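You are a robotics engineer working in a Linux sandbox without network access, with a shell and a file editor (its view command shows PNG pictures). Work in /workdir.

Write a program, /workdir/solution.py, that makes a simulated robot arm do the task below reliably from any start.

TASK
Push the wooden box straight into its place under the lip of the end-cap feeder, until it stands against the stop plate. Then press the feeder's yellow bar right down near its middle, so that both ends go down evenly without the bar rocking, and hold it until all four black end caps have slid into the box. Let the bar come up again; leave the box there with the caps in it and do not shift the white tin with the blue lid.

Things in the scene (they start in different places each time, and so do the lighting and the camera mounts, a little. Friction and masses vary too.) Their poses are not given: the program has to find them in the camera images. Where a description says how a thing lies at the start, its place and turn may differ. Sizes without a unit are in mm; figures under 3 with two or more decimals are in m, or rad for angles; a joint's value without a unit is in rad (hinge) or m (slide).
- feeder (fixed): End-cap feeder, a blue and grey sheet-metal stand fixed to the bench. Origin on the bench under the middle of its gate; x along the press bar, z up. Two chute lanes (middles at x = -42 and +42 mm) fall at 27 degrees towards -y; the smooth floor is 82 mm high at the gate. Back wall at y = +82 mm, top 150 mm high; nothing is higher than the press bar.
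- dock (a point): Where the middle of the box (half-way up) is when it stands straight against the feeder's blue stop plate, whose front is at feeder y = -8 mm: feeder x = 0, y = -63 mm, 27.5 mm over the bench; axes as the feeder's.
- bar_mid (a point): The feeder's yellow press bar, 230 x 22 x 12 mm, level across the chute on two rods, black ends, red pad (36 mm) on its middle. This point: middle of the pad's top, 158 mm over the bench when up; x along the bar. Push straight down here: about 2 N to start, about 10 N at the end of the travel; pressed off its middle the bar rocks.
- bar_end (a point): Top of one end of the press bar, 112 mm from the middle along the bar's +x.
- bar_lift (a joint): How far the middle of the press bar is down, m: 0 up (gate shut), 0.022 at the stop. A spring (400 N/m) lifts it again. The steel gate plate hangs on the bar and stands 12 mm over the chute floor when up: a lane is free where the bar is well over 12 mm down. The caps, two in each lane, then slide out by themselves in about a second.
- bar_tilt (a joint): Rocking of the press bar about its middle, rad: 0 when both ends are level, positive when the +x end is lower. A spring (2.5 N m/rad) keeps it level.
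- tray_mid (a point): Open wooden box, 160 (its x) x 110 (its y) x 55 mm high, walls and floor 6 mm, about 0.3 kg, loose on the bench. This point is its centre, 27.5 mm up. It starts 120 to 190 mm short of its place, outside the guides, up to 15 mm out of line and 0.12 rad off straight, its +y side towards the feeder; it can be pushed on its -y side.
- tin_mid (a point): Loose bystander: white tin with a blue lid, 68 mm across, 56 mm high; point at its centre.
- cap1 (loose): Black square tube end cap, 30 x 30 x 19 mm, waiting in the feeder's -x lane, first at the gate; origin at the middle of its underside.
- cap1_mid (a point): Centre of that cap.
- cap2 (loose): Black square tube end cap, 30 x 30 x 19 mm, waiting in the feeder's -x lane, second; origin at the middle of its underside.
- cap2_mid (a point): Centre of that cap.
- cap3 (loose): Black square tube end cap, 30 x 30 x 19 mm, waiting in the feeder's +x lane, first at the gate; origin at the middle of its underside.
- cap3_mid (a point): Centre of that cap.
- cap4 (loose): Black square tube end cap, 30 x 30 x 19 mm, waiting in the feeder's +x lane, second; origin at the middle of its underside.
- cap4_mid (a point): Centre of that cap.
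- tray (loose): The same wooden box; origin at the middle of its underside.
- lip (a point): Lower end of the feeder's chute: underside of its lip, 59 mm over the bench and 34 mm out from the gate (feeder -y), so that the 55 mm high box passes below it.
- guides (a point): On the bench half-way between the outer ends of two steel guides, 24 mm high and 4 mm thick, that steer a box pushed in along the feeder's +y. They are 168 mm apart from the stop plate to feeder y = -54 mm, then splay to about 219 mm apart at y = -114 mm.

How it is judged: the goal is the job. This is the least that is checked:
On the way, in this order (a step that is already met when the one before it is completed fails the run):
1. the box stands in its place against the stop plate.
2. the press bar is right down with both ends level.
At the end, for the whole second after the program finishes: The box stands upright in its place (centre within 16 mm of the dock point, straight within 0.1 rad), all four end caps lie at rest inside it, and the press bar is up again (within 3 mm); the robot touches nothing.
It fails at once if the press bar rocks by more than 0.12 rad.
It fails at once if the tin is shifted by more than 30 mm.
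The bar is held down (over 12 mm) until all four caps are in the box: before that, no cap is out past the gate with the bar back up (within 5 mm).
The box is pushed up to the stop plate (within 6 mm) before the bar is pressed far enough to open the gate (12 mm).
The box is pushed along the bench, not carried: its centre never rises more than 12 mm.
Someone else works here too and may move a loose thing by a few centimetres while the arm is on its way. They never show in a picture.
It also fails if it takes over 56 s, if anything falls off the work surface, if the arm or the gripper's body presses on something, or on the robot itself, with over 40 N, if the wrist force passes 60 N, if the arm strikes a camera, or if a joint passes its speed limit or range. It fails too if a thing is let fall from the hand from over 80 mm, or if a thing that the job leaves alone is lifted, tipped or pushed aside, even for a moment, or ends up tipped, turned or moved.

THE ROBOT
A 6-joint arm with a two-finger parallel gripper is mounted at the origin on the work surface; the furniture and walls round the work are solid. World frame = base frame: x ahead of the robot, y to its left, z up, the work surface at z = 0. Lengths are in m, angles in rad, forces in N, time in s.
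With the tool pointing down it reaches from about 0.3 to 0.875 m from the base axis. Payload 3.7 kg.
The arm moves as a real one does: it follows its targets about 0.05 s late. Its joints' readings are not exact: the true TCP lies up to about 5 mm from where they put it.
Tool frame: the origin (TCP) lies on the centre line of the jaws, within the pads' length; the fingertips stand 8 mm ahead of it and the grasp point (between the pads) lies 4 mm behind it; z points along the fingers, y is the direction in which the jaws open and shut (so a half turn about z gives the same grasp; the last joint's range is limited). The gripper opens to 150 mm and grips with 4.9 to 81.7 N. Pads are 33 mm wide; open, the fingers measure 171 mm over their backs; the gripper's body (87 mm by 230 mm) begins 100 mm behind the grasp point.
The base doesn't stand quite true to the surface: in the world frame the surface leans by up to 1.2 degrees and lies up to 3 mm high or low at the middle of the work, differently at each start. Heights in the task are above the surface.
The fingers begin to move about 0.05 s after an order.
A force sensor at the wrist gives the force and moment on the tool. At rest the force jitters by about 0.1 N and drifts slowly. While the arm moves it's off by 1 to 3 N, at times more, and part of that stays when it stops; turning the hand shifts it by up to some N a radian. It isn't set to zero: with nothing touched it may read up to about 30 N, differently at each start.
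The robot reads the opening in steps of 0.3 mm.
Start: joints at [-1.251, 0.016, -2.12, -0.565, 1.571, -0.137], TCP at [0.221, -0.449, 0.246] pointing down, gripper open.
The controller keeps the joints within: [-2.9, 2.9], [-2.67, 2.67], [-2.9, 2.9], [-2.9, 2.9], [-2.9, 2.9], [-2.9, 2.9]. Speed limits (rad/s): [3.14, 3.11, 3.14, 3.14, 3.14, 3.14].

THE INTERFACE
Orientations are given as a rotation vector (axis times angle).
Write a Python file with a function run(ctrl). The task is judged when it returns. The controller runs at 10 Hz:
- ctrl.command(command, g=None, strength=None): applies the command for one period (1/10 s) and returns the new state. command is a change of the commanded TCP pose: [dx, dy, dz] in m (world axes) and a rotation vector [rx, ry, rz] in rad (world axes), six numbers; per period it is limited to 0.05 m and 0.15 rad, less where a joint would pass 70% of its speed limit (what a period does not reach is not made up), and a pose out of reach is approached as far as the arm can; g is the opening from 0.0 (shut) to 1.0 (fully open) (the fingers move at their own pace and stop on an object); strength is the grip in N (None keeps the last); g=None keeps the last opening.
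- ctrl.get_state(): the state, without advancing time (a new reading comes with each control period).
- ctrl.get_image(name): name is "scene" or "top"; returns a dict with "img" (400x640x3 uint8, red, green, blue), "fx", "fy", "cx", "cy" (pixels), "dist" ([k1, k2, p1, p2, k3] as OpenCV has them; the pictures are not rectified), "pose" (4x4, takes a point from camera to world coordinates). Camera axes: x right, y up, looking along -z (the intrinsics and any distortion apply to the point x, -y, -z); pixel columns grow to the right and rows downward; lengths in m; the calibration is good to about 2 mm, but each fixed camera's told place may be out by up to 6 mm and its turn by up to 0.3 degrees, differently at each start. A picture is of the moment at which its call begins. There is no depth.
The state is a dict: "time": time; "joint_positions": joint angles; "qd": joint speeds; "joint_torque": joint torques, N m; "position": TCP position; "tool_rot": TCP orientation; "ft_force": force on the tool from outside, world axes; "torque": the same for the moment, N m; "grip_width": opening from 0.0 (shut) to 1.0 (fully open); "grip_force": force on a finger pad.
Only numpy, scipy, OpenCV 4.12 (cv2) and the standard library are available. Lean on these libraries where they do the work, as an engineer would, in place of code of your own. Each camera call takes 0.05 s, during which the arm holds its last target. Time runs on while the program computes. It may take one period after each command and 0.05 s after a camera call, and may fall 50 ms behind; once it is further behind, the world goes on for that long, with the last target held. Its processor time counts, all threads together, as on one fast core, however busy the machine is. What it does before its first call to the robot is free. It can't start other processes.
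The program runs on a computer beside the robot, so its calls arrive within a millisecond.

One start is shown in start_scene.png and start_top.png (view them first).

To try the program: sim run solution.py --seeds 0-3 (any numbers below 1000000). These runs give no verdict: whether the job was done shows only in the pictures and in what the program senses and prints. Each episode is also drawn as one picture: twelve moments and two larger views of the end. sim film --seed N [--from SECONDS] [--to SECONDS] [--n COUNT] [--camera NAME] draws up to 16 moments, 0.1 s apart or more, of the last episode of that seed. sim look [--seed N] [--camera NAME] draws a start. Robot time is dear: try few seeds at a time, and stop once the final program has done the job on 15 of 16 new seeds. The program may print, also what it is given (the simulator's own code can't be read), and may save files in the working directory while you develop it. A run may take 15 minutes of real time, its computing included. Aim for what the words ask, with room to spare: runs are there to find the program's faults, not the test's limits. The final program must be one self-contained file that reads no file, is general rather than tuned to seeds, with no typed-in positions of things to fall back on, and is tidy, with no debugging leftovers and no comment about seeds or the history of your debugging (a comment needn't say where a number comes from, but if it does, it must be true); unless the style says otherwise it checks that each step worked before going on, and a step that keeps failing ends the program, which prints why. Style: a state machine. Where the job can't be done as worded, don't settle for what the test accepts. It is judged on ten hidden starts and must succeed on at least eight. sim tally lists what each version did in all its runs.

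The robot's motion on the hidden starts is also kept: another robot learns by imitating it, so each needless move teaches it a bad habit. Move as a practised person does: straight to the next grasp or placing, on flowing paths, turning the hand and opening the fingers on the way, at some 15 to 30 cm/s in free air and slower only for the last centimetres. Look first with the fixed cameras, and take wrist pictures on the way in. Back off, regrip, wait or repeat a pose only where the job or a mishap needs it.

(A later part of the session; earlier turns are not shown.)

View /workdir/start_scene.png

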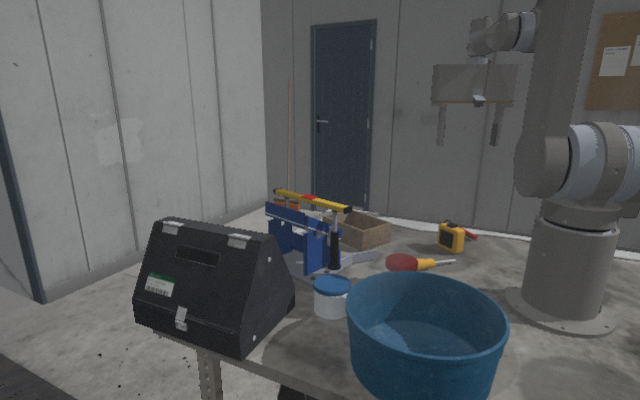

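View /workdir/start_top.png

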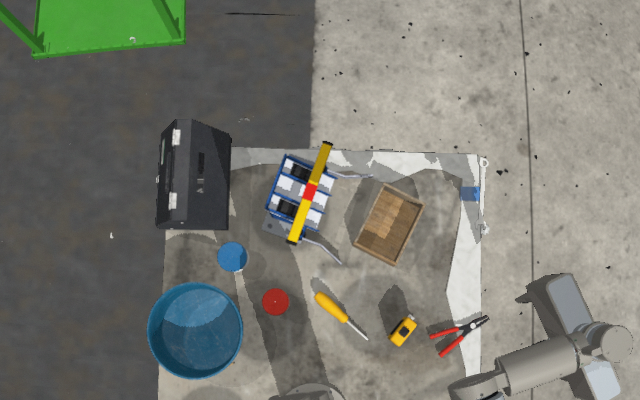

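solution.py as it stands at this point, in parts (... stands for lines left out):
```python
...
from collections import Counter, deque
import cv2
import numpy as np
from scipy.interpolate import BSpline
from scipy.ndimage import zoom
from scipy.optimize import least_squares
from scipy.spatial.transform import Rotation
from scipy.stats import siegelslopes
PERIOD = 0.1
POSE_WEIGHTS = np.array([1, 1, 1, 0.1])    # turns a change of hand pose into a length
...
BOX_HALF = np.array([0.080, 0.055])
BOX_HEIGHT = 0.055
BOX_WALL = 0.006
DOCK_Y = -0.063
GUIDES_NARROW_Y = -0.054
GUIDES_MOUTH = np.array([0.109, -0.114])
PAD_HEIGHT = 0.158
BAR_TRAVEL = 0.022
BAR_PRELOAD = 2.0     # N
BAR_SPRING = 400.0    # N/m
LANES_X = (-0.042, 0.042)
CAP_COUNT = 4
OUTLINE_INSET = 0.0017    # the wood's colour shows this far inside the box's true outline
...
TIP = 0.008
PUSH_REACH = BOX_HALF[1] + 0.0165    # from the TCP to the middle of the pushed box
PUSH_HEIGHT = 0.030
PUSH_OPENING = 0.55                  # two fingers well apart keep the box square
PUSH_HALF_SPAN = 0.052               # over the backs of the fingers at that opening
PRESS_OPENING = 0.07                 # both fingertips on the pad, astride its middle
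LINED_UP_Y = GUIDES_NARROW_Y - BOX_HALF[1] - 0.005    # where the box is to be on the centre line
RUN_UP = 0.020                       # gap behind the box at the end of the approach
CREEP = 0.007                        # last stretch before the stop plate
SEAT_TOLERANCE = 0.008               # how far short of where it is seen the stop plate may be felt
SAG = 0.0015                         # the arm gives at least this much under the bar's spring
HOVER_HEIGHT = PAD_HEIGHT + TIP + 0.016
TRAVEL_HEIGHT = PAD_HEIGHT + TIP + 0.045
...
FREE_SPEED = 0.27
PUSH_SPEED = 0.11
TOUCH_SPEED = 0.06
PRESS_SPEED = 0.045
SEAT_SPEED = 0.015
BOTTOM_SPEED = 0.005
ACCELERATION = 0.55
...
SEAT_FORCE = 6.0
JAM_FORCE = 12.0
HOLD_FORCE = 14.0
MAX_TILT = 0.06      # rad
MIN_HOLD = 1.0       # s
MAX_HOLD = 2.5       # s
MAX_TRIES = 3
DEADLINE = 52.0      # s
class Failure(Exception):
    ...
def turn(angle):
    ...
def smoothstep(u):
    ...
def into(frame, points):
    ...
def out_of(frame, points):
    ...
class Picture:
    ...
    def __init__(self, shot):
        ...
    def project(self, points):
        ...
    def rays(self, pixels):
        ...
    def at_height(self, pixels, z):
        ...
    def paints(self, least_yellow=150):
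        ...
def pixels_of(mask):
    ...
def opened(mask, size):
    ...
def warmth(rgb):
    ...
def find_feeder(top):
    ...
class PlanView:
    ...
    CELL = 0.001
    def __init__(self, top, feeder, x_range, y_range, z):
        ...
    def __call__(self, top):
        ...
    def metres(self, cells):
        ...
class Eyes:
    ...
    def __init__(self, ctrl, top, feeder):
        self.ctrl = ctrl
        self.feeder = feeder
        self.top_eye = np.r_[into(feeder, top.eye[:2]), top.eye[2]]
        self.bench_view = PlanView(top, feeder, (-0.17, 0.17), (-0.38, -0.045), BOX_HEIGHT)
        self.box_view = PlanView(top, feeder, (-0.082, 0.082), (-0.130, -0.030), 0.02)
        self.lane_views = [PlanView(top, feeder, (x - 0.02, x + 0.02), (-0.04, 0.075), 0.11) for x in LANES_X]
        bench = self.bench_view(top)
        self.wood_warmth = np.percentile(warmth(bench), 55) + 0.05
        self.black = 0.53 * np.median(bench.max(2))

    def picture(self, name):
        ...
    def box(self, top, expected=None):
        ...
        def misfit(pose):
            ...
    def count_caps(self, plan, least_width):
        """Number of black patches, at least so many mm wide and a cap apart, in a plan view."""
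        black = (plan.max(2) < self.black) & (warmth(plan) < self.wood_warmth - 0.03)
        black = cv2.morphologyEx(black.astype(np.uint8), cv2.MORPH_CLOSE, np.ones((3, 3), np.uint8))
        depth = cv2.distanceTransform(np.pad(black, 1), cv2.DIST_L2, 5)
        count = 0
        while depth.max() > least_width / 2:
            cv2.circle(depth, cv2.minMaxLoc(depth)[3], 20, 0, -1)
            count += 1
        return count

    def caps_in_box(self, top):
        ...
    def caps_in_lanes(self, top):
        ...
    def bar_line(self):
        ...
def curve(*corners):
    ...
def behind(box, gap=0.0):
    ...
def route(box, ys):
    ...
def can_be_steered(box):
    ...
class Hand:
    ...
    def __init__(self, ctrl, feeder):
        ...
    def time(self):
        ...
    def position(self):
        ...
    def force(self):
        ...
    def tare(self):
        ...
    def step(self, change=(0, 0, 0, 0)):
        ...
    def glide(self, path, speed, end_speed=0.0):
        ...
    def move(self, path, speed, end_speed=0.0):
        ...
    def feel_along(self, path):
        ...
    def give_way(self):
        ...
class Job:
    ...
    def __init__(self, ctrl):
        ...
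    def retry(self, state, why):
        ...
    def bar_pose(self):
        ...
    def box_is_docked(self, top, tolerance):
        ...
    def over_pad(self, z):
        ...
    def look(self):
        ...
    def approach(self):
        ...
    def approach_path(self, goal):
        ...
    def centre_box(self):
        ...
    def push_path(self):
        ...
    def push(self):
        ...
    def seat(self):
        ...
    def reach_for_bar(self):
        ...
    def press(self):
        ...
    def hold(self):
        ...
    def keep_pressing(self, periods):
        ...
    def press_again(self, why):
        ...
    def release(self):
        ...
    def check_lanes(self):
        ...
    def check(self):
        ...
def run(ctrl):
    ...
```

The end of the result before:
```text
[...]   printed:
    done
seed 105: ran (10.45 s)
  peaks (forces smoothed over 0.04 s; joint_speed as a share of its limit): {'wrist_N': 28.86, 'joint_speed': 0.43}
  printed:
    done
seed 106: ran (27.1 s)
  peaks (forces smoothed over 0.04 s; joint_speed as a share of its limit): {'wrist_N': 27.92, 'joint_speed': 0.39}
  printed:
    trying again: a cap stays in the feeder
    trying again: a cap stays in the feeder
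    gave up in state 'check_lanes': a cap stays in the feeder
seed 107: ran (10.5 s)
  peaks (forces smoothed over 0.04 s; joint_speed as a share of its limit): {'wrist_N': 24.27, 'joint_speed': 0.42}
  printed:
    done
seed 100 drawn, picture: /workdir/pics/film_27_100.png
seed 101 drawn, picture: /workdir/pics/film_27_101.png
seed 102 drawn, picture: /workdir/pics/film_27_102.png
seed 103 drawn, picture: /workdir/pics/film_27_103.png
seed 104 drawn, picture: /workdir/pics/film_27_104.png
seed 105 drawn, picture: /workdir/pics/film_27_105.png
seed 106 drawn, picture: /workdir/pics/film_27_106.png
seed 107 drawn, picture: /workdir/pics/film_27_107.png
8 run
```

```bash
cd /workdir; rm data/r*; cat solution.py tail.py > dev.py; sim run dev.py --seeds 106 | head -45; python3 - <<'E'
from solution import *
import pickle,glob
L=pickle.load(open(glob.glob('data/r*')[0],'rb'))
H=[d for t,n,st,d in L['img'] if n=='top' and st=='hold'][0]; C=[d for t,n,st,d in L['img'] if n=='top' and st=='check_lanes'][0]
cv2.imwrite('m.png',np.hstack([cv2.resize(d['img'][120:290,230:420,::-1],None,fx=4.5,fy=4.5,interpolation=2) for d in(H,C)]))
e=Eyes(None,Picture(L['img'][0][3]),L['feeder']); o=[]
for v,d in((e.box_view,H),(e.lane_views[0],C),(e.lane_views[1],C)):
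    a=v(Picture(d)); bl=(a.max(2) < e.black) & (warmth(a) < e.wood_warmth - 0.03); b=a.copy(); b[bl]=(255,0,255)
    o.append(np.pad(np.hstack([a,b]),((0,120-len(a)),(0,0),(0,0))))
cv2.imwrite('m2.png',cv2.resize(np.hstack(o)[...,::-1],None,fx=3.5,fy=3.5))
E
```

View /workdir/m.png

View /workdir/m2.png

```text
seed 106: ran (11.15 s)
  peaks (forces smoothed over 0.04 s; joint_speed as a share of its limit): {'wrist_N': 24.7, 'joint_speed': 0.39}
  printed:
    0.00 look
       0.05 box [ 0.0108 -0.2431 -0.192 ] 9ms
    0.10 approach
       0.95 box [ 0.0109 -0.2431 -0.1908] 15ms
       1.30 box [ 0.011  -0.2431 -0.1924] 13ms
       1.65 box [ 0.011  -0.2431 -0.1939] 10ms
    1.75 push
       2.50 box [ 0.0102 -0.2223 -0.1827] 11ms
       2.85 box [ 0.0066 -0.1842 -0.117 ] 10ms
       3.30 box [ 0.0015 -0.1401 -0.0249] 16ms
    4.00 seat
    4.80 reach_for_bar [ 0.0022 -0.0043] [ 0.     -0.0613  0.    ] [0.    0.006]
       6.25 box [ 0.0001 -0.0646 -0.0002] 8ms
    6.35 press
       6.90 bar_pose [0.0043 0.014 ] 14ms
    8.00 hold
       8.35 bar_pose [0.0226 0.0098] 11ms
       9.10 caps_in_box 4 1ms
       9.10 box [ 0.     -0.0671 -0.0037] 12ms
    9.10 release
    9.80 check
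       9.85 bar_pose [ 0.0006 -0.0005] 12ms
    done
    feeder [ 0.4785 -0.0118 -0.256 ]
      F push [2.  3.6 2.2]  F seat [ 2.3 11.4  1.6]  F reach_for_bar [1.4 1.3 3.5]  F press [10.6  0.9 19.4]  F hold [12.   0.3 21.8]
seed 106 drawn, picture: /workdir/pics/film_28_106.png
1 run
Traceback (most recent call last):
  File "<stdin>", line 4, in <module>
IndexError: list index out of range
```

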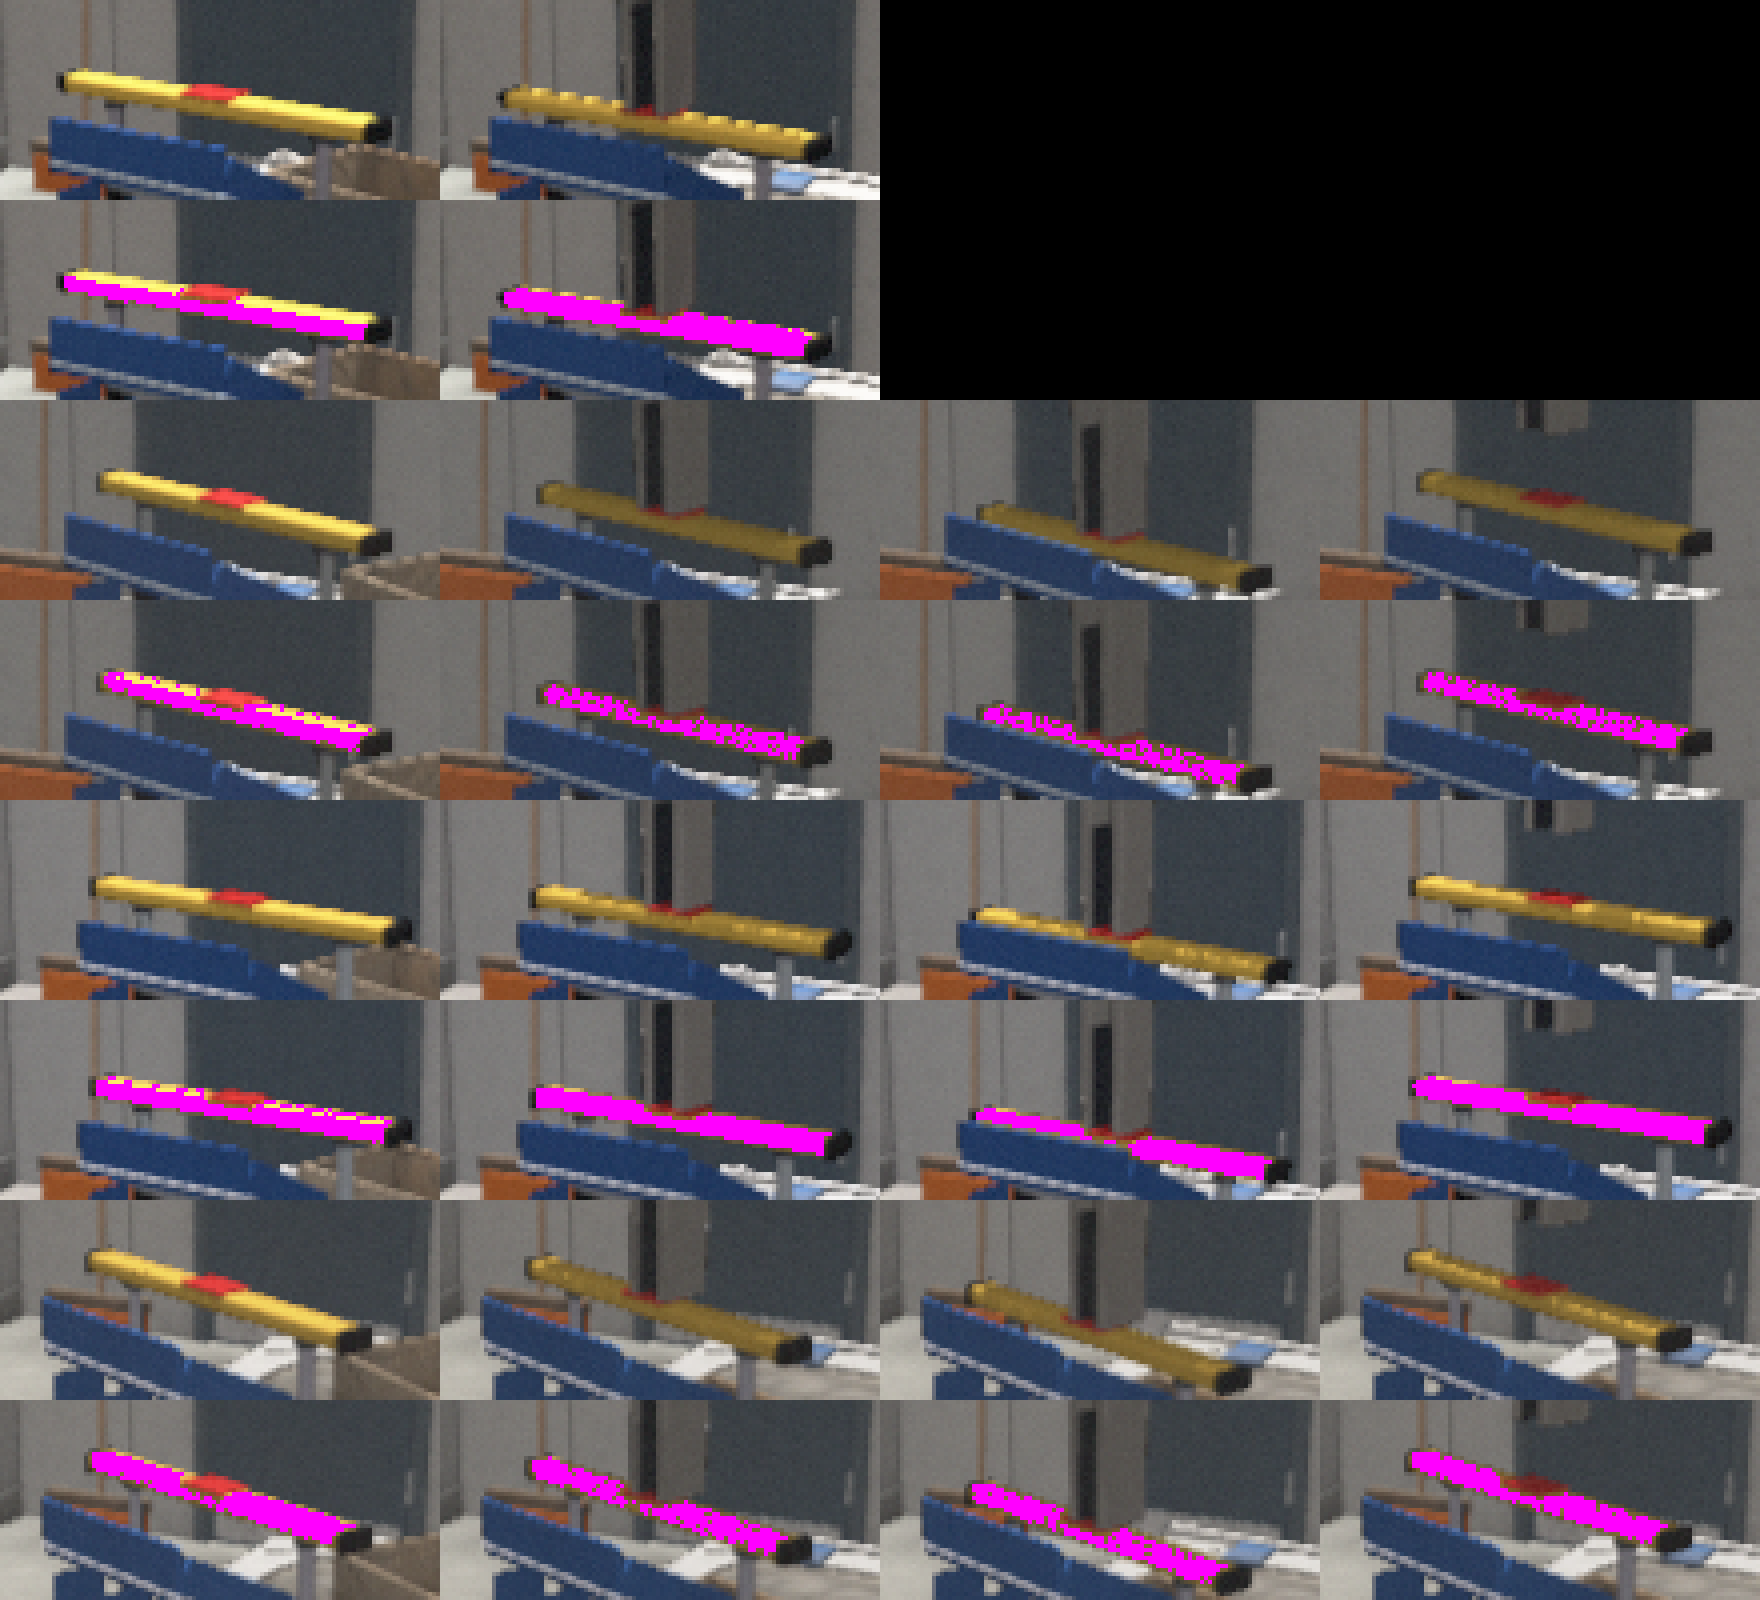

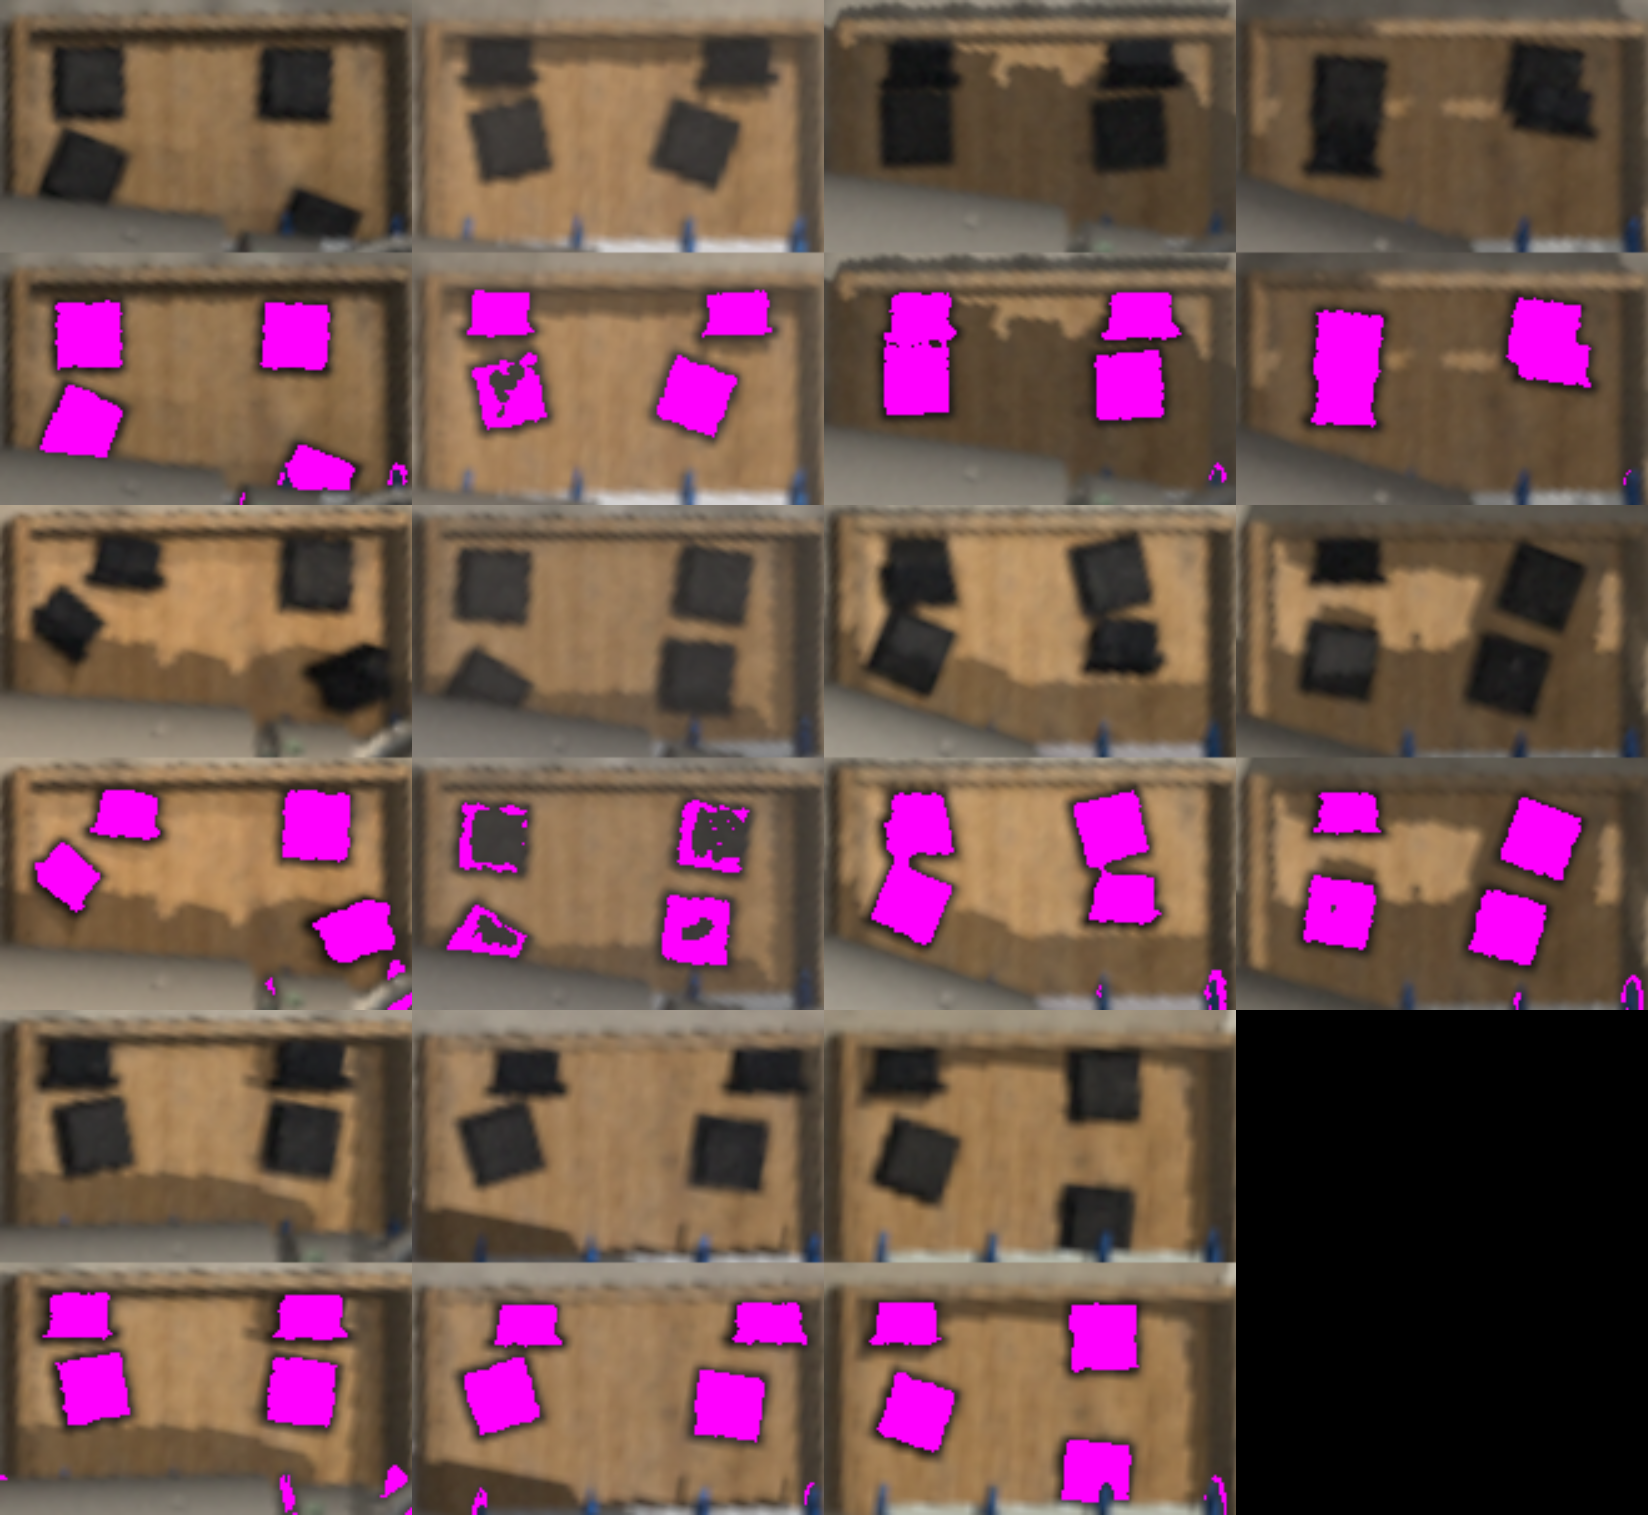

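```bash
cd /workdir; python3 - <<'E'
import cv2,numpy as np
o=[cv2.resize(cv2.imread(f'pics/film_27_{s}.png')[810:990,215:425],None,fx=2.2,fy=2.2,interpolation=2) for s in range(100,108)]
cv2.imwrite('m.png',np.vstack([np.hstack(o[:4]),np.hstack(o[4:])]))
E
```

View /workdir/m.png

View /workdir/pics/film_27_106.png

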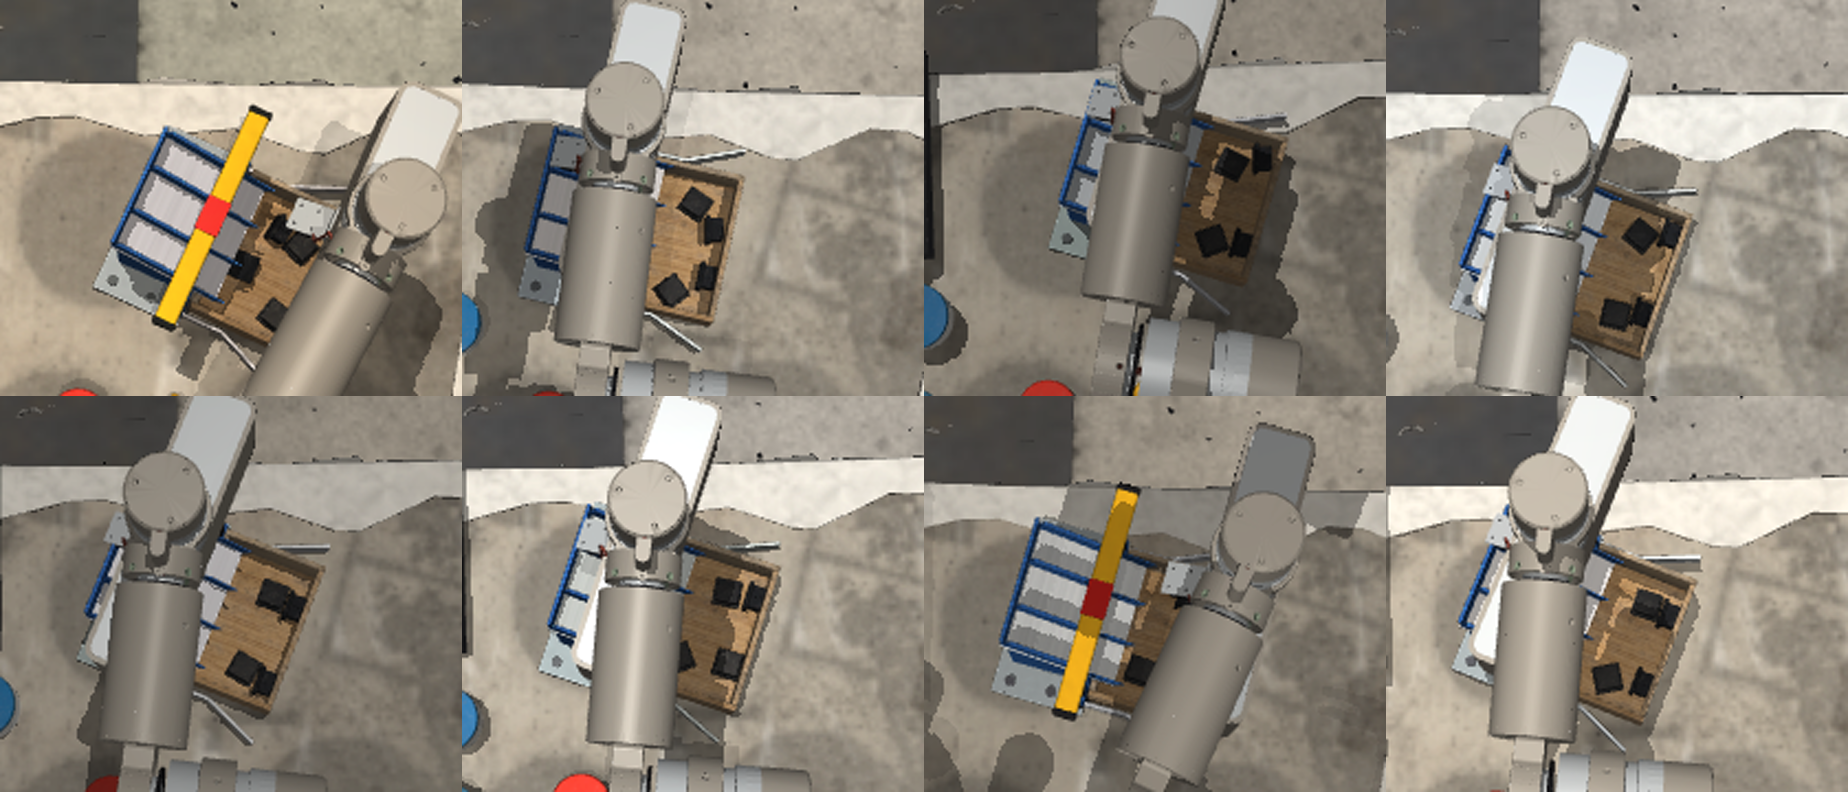

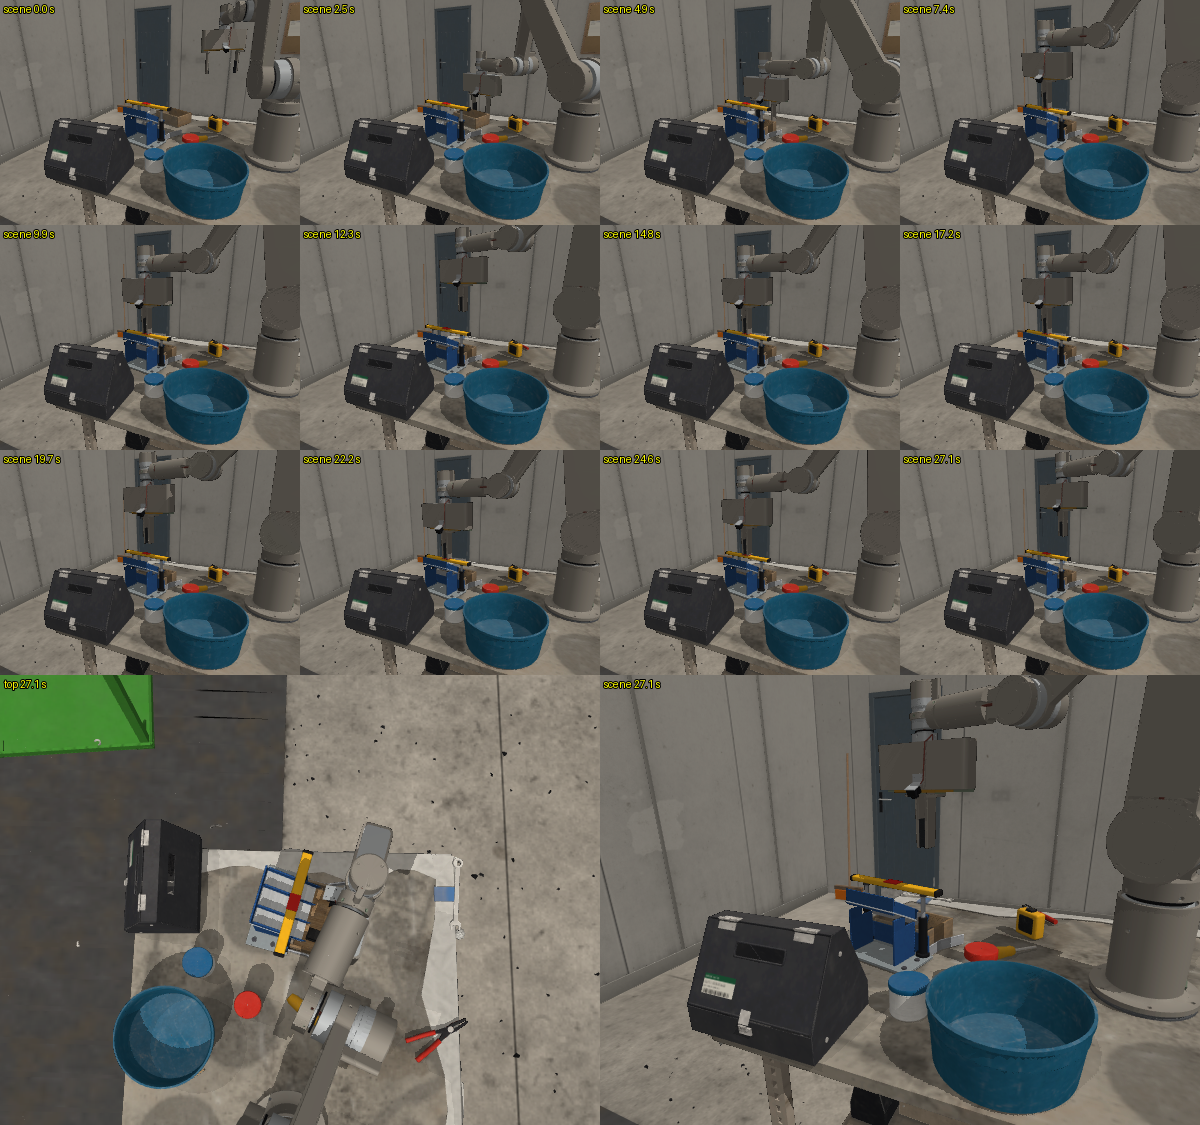

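```bash
cd /workdir; python3 - <<'E'
s=open('solution.py').read()
def rep(a,b):
    global s
    assert s.count(a)==1,(a,s.count(a))
    s=s.replace(a,b)
rep("(-0.04, 0.075), 0.11)","(-0.025, 0.075), 0.11)")
rep('''        black = (plan.max(2) < self.black) & (warmth(plan) < self.wood_warmth - 0.03)
''','''        warm = warmth(plan)    # shaded wood and shaded blue paint are dark too
        black = (plan.max(2) < self.black) & (warm < self.wood_warmth - 0.03) & (warm > -0.2)
''')
open('solution.py','w').write(s)
E
rm -f data/r* m.png; (cat solution.py; echo "CAP_COUNT=9"; cat tail.py) > dev.py; sim run dev.py --seeds 105-107 | grep -E "seed|caps_in|done|trying|gave"; python3 - <<'E'
from solution import *
import pickle,glob
rows=[]
for fn in glob.glob('data/r*'):
  L=pickle.load(open(fn,'rb'))
  C=[d for t,n,st,d in L['img'] if n=='top' and st=='check_lanes'][0]; S=L['img'][0][3]
  e=Eyes(None,Picture(S),L['feeder']); o=[]
  for d in(S,C):
   for v in e.lane_views:
    a=v(Picture(d)); w=warmth(a); bl=(a.max(2) < e.black) & (w < e.wood_warmth - 0.03)&(w>-.2); b=a.copy(); b[bl]=(255,0,255)
    o.append(np.hstack([a,b]))
  rows.append(np.hstack(o)); print(e.caps_in_lanes(Picture(S)))
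cv2.imwrite('m.png',cv2.resize(np.vstack(rows)[...,::-1],None,fx=3.5,fy=3.5))
E
```

View /workdir/m.png

```text
seed 105: ran (12.95 s)
       8.40 caps_in_box 4 2ms
       8.75 caps_in_box 4 4ms
       9.10 caps_in_box 4 2ms
       9.45 caps_in_box 4 3ms
       9.80 caps_in_box 4 5ms
       10.15 caps_in_box 4 3ms
       11.60 caps_in_lanes 0 2ms
    done
seed 106: ran (13.65 s)
       9.10 caps_in_box 4 3ms
       9.45 caps_in_box 4 4ms
       9.80 caps_in_box 4 3ms
       10.15 caps_in_box 4 5ms
       10.50 caps_in_box 4 2ms
       10.85 caps_in_box 4 4ms
       12.30 caps_in_lanes 0 2ms
    done
seed 107: ran (13.0 s)
       8.45 caps_in_box 4 3ms
       8.80 caps_in_box 4 2ms
       9.15 caps_in_box 4 2ms
       9.50 caps_in_box 4 5ms
       9.85 caps_in_box 4 2ms
       10.20 caps_in_box 4 2ms
       11.65 caps_in_lanes 0 3ms
    done
seed 105 drawn, picture: /workdir/pics/film_31_105.png
seed 106 drawn, picture: /workdir/pics/film_31_106.png
seed 107 drawn, picture: /workdir/pics/film_31_107.png
4
4
4
```

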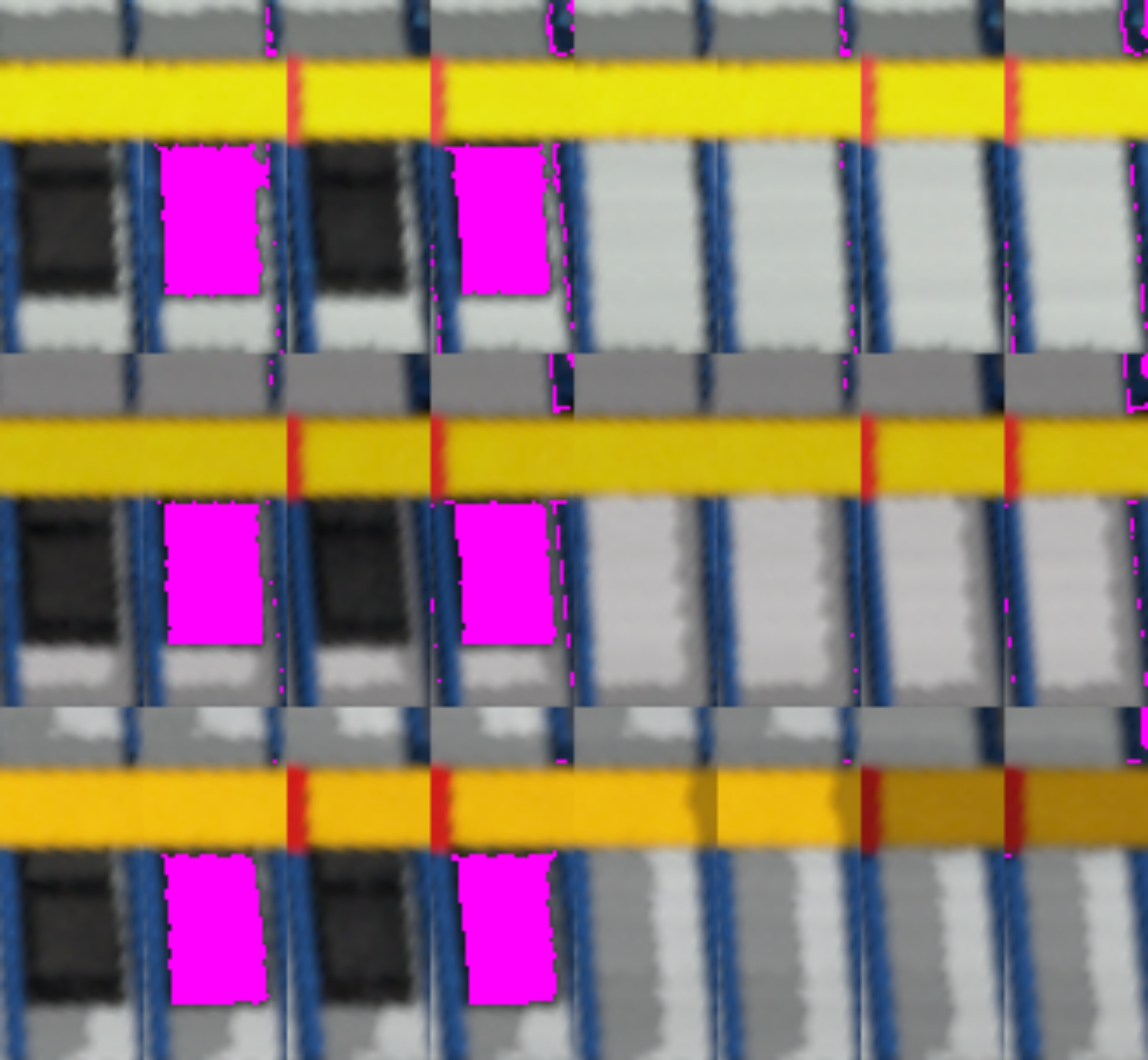

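```bash
cd /workdir; sim run solution.py --seeds 200-207 | grep -v printed: ; sim run solution.py --seeds 208-215| grep -v printed:; python3 - <<'E'
import cv2,numpy as np,glob
o=[cv2.resize(cv2.imread(glob.glob(f'pics/film_*_{s}.png')[0])[810:1050,185:465],None,fx=1.7,fy=1.7,interpolation=2) for s in range(200,216)]
cv2.imwrite('m.png',np.vstack([np.hstack(o[i:i+4]) for i in(0,4,8,12)]))
E
```

View /workdir/m.png

```text
seed 200: ran (10.5 s)
  peaks (forces smoothed over 0.04 s; joint_speed as a share of its limit): {'wrist_N': 23.51, 'joint_speed': 0.38}
    done
seed 201: ran (11.15 s)
  peaks (forces smoothed over 0.04 s; joint_speed as a share of its limit): {'wrist_N': 22.29, 'joint_speed': 0.44}
    done
seed 202: ran (13.35 s)
  peaks (forces smoothed over 0.04 s; joint_speed as a share of its limit): {'wrist_N': 28.06, 'joint_speed': 0.35}
    done
seed 203: ran (10.5 s)
  peaks (forces smoothed over 0.04 s; joint_speed as a share of its limit): {'wrist_N': 22.6, 'joint_speed': 0.41}
    done
seed 204: ran (10.5 s)
  peaks (forces smoothed over 0.04 s; joint_speed as a share of its limit): {'wrist_N': 24.14, 'joint_speed': 0.36}
    done
seed 205: ran (10.75 s)
  peaks (forces smoothed over 0.04 s; joint_speed as a share of its limit): {'wrist_N': 28.72, 'joint_speed': 0.46}
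    done
seed 206: ran (10.65 s)
  peaks (forces smoothed over 0.04 s; joint_speed as a share of its limit): {'wrist_N': 25.66, 'joint_speed': 0.48}
    done
seed 207: ran (10.55 s)
  peaks (forces smoothed over 0.04 s; joint_speed as a share of its limit): {'wrist_N': 30.06, 'joint_speed': 0.35}
    done
seed 200 drawn, picture: /workdir/pics/film_39_200.png
seed 201 drawn, picture: /workdir/pics/film_39_201.png
seed 202 drawn, picture: /workdir/pics/film_39_202.png
seed 203 drawn, picture: /workdir/pics/film_39_203.png
seed 204 drawn, picture: /workdir/pics/film_39_204.png
seed 205 drawn, picture: /workdir/pics/film_39_205.png
seed 206 drawn, picture: /workdir/pics/film_39_206.png
seed 207 drawn, picture: /workdir/pics/film_39_207.png
8 run
seed 208: ran (10.85 s)
  peaks (forces smoothed over 0.04 s; joint_speed as a share of its limit): {'wrist_N': 30.5, 'joint_speed': 0.47}
    done
seed 209: ran (10.6 s)
  peaks (forces smoothed over 0.04 s; joint_speed as a share of its limit): {'wrist_N': 26.43, 'joint_speed': 0.41}
    done
seed 210: ran (10.6 s)
  peaks (forces smoothed over 0.04 s; joint_speed as a share of its limit): {'wrist_N': 24.4, 'joint_speed': 0.39}
    done
seed 211: ran (10.4 s)
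  peaks (forces smoothed over 0.04 s; joint_speed as a share of its limit): {'wrist_N': 27.43, 'joint_speed': 0.37}
    done
seed 212: ran (10.0 s)
  peaks (forces smoothed over 0.04 s; joint_speed as a share of its limit): {'wrist_N': 24.49, 'joint_speed': 0.33}
    done
seed 213: ran (10.6 s)
  peaks (forces smoothed over 0.04 s; joint_speed as a share of its limit): {'wrist_N': 27.67, 'joint_speed': 0.4}
    done
seed 214: ran (11.05 s)
  peaks (forces smoothed over 0.04 s; joint_speed as a share of its limit): {'wrist_N': 27.97, 'joint_speed': 0.47}
    done
seed 215: ran (10.8 s)
  peaks (forces smoothed over 0.04 s; joint_speed as a share of its limit): {'wrist_N': 24.81, 'joint_speed': 0.4}
    done
seed 208 drawn, picture: /workdir/pics/film_47_208.png
seed 209 drawn, picture: /workdir/pics/film_47_209.png
seed 210 drawn, picture: /workdir/pics/film_47_210.png
seed 211 drawn, picture: /workdir/pics/film_47_211.png
seed 212 drawn, picture: /workdir/pics/film_47_212.png
seed 213 drawn, picture: /workdir/pics/film_47_213.png
seed 214 drawn, picture: /workdir/pics/film_47_214.png
seed 215 drawn, picture: /workdir/pics/film_47_215.png
8 run
```

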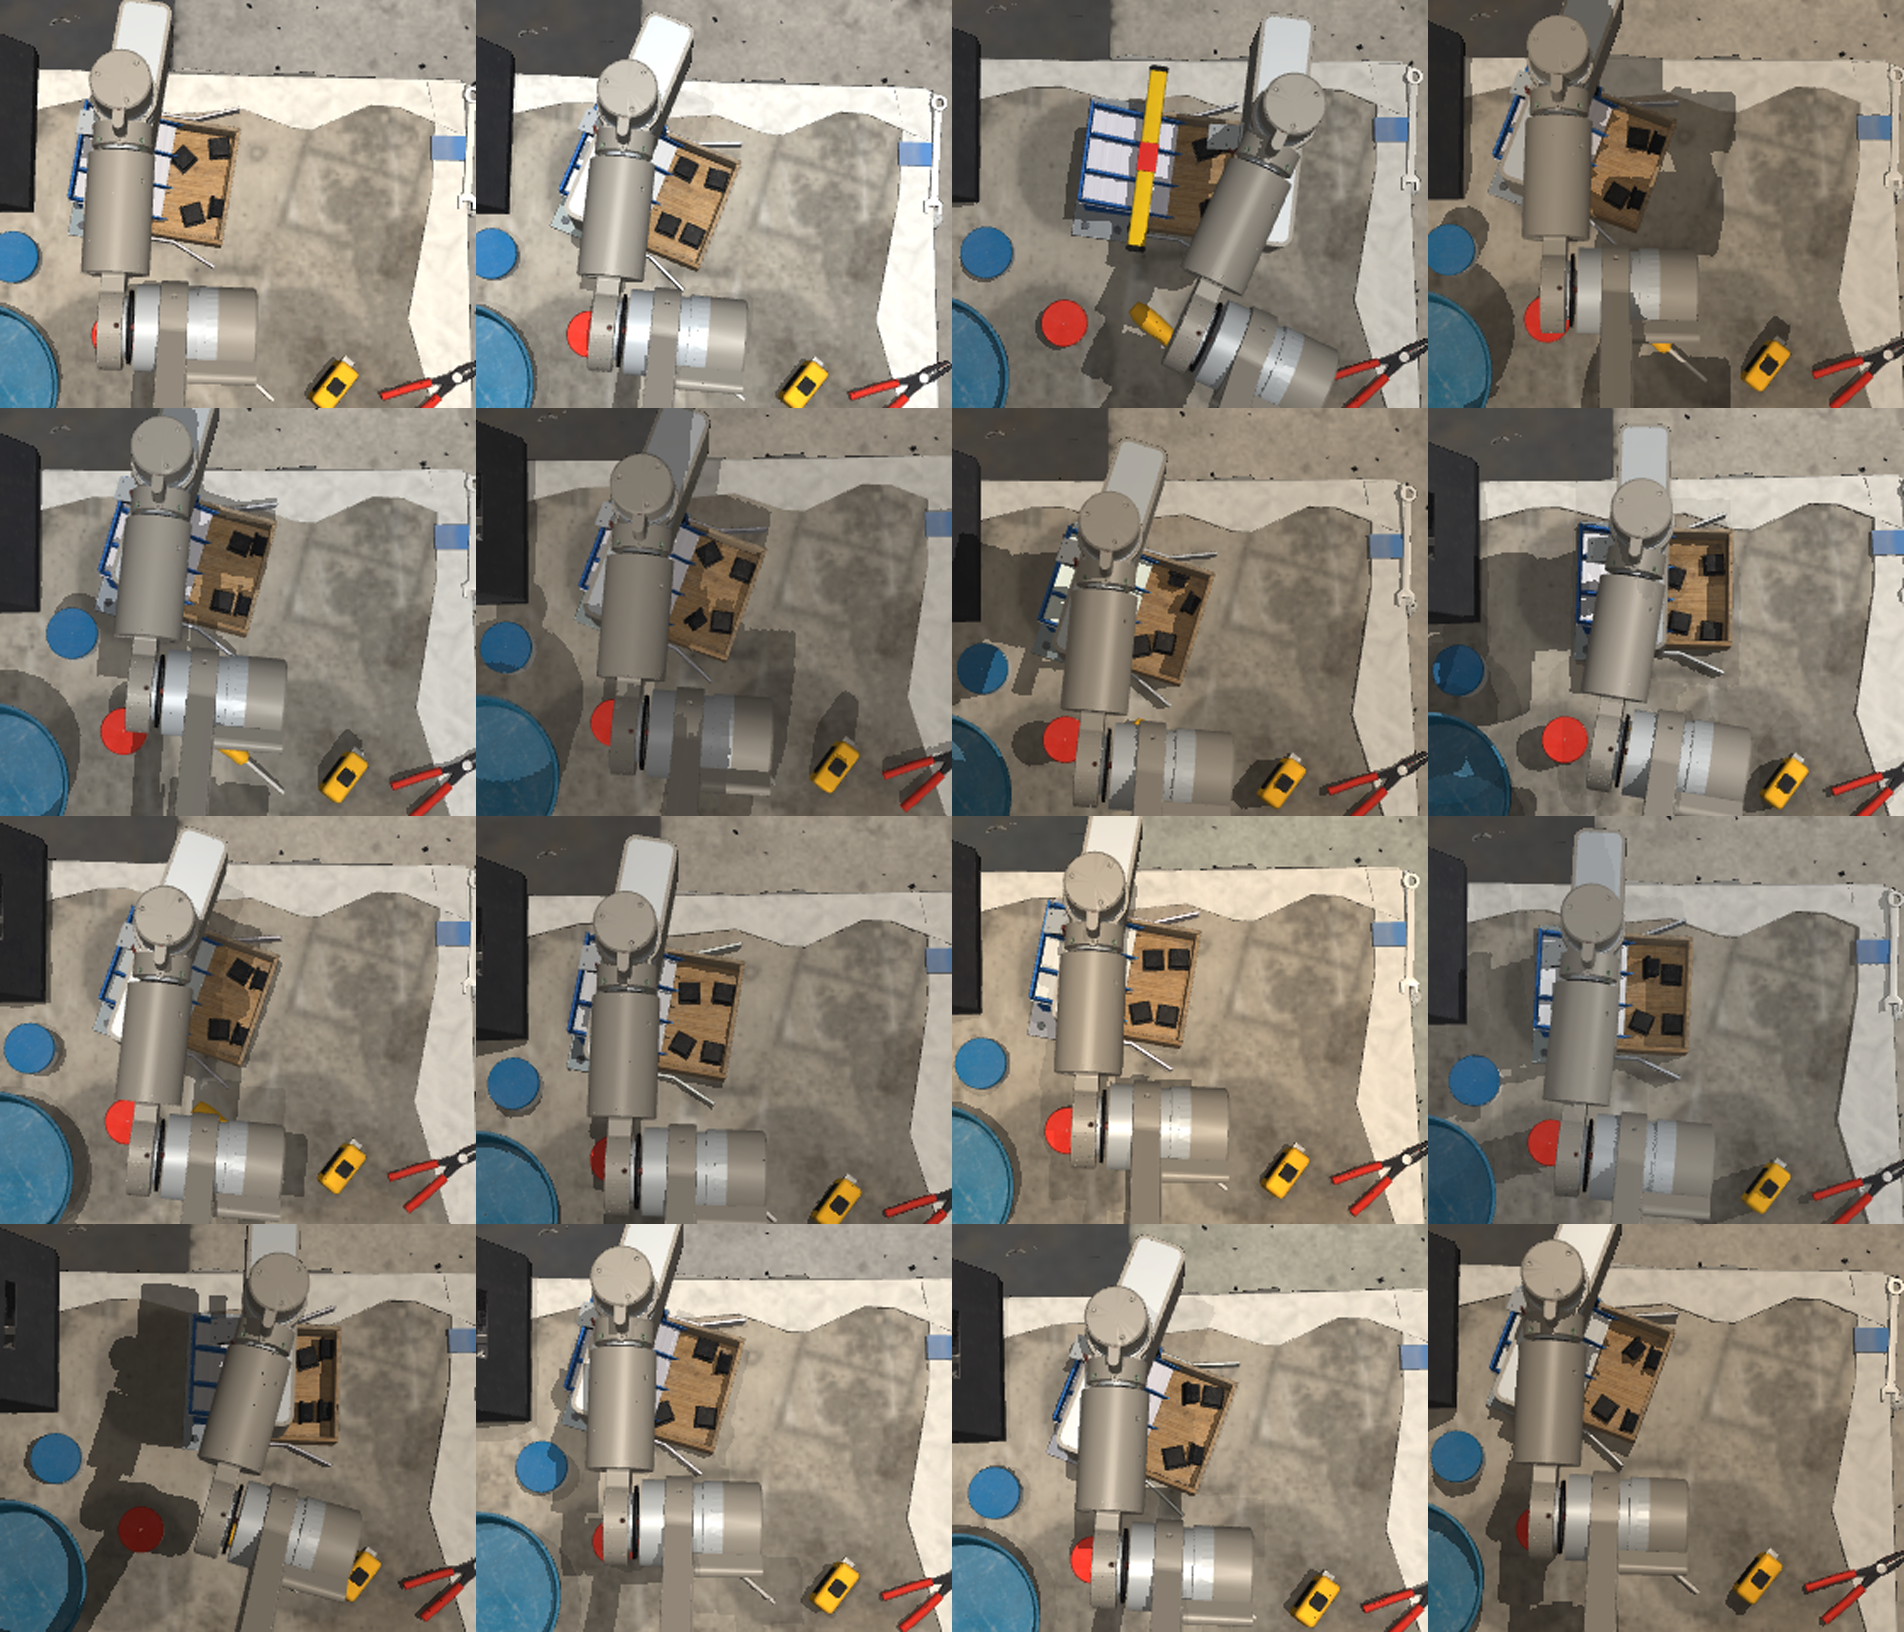

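```bash
cd /workdir; p=$(sim film --seed 202 --from 7 --to 11.2 --n 4 --camera top | grep -o '/workdir.*png'); cp $p m.png; sim tally | tail -20; rm -f dev.py dev2.py t.py t2.py t3.py t4.py exp.py perc.py grab.py o.txt tail.py tail2.py; rm -rf data
```

View /workdir/m.png

```text
version 1, grab.py: 2 runs, on seeds 0-1; peak wrist force 0 N, highest fall 0 mm, largest shift of a thing to be left alone 0 mm
version 2, exp.py: 1 runs, on seeds 0; peak wrist force 34 N, highest fall 32 mm, largest shift of a thing to be left alone 0 mm
version 3, dev.py: 4 runs, on seeds 0-3; peak wrist force 24 N, highest fall 32 mm, largest shift of a thing to be left alone 0 mm
version 4, dev.py: 8 runs, on seeds 4-11; peak wrist force 62 N, highest fall 33 mm, largest shift of a thing to be left alone 0 mm
version 5, dev2.py: 4 runs, on seeds 0-3; peak wrist force 28 N, highest fall 30 mm, largest shift of a thing to be left alone 0 mm
version 6, solution.py: 8 runs, on seeds 100-107; peak wrist force 29 N, highest fall 33 mm, largest shift of a thing to be left alone 0 mm
version 7, dev.py: 1 runs, on seeds 106; peak wrist force 25 N, highest fall 22 mm, largest shift of a thing to be left alone 0 mm
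version 8, dev.py: 3 runs, on seeds 105-107; peak wrist force 25 N, highest fall 32 mm, largest shift of a thing to be left alone 0 mm
version 9, solution.py as it stands: 16 runs, on seeds 200-215; peak wrist force 30 N, highest fall 33 mm, largest shift of a thing to be left alone 0 mm
```

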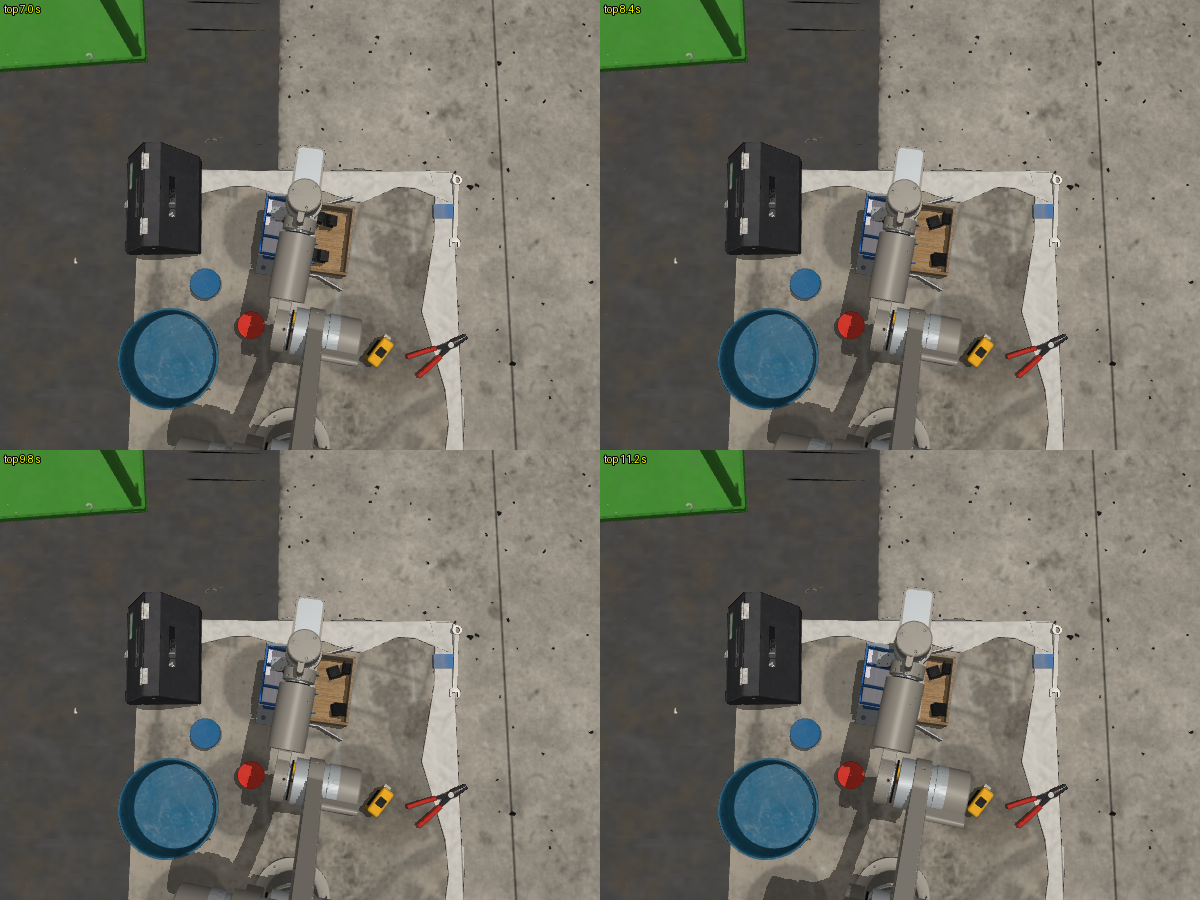

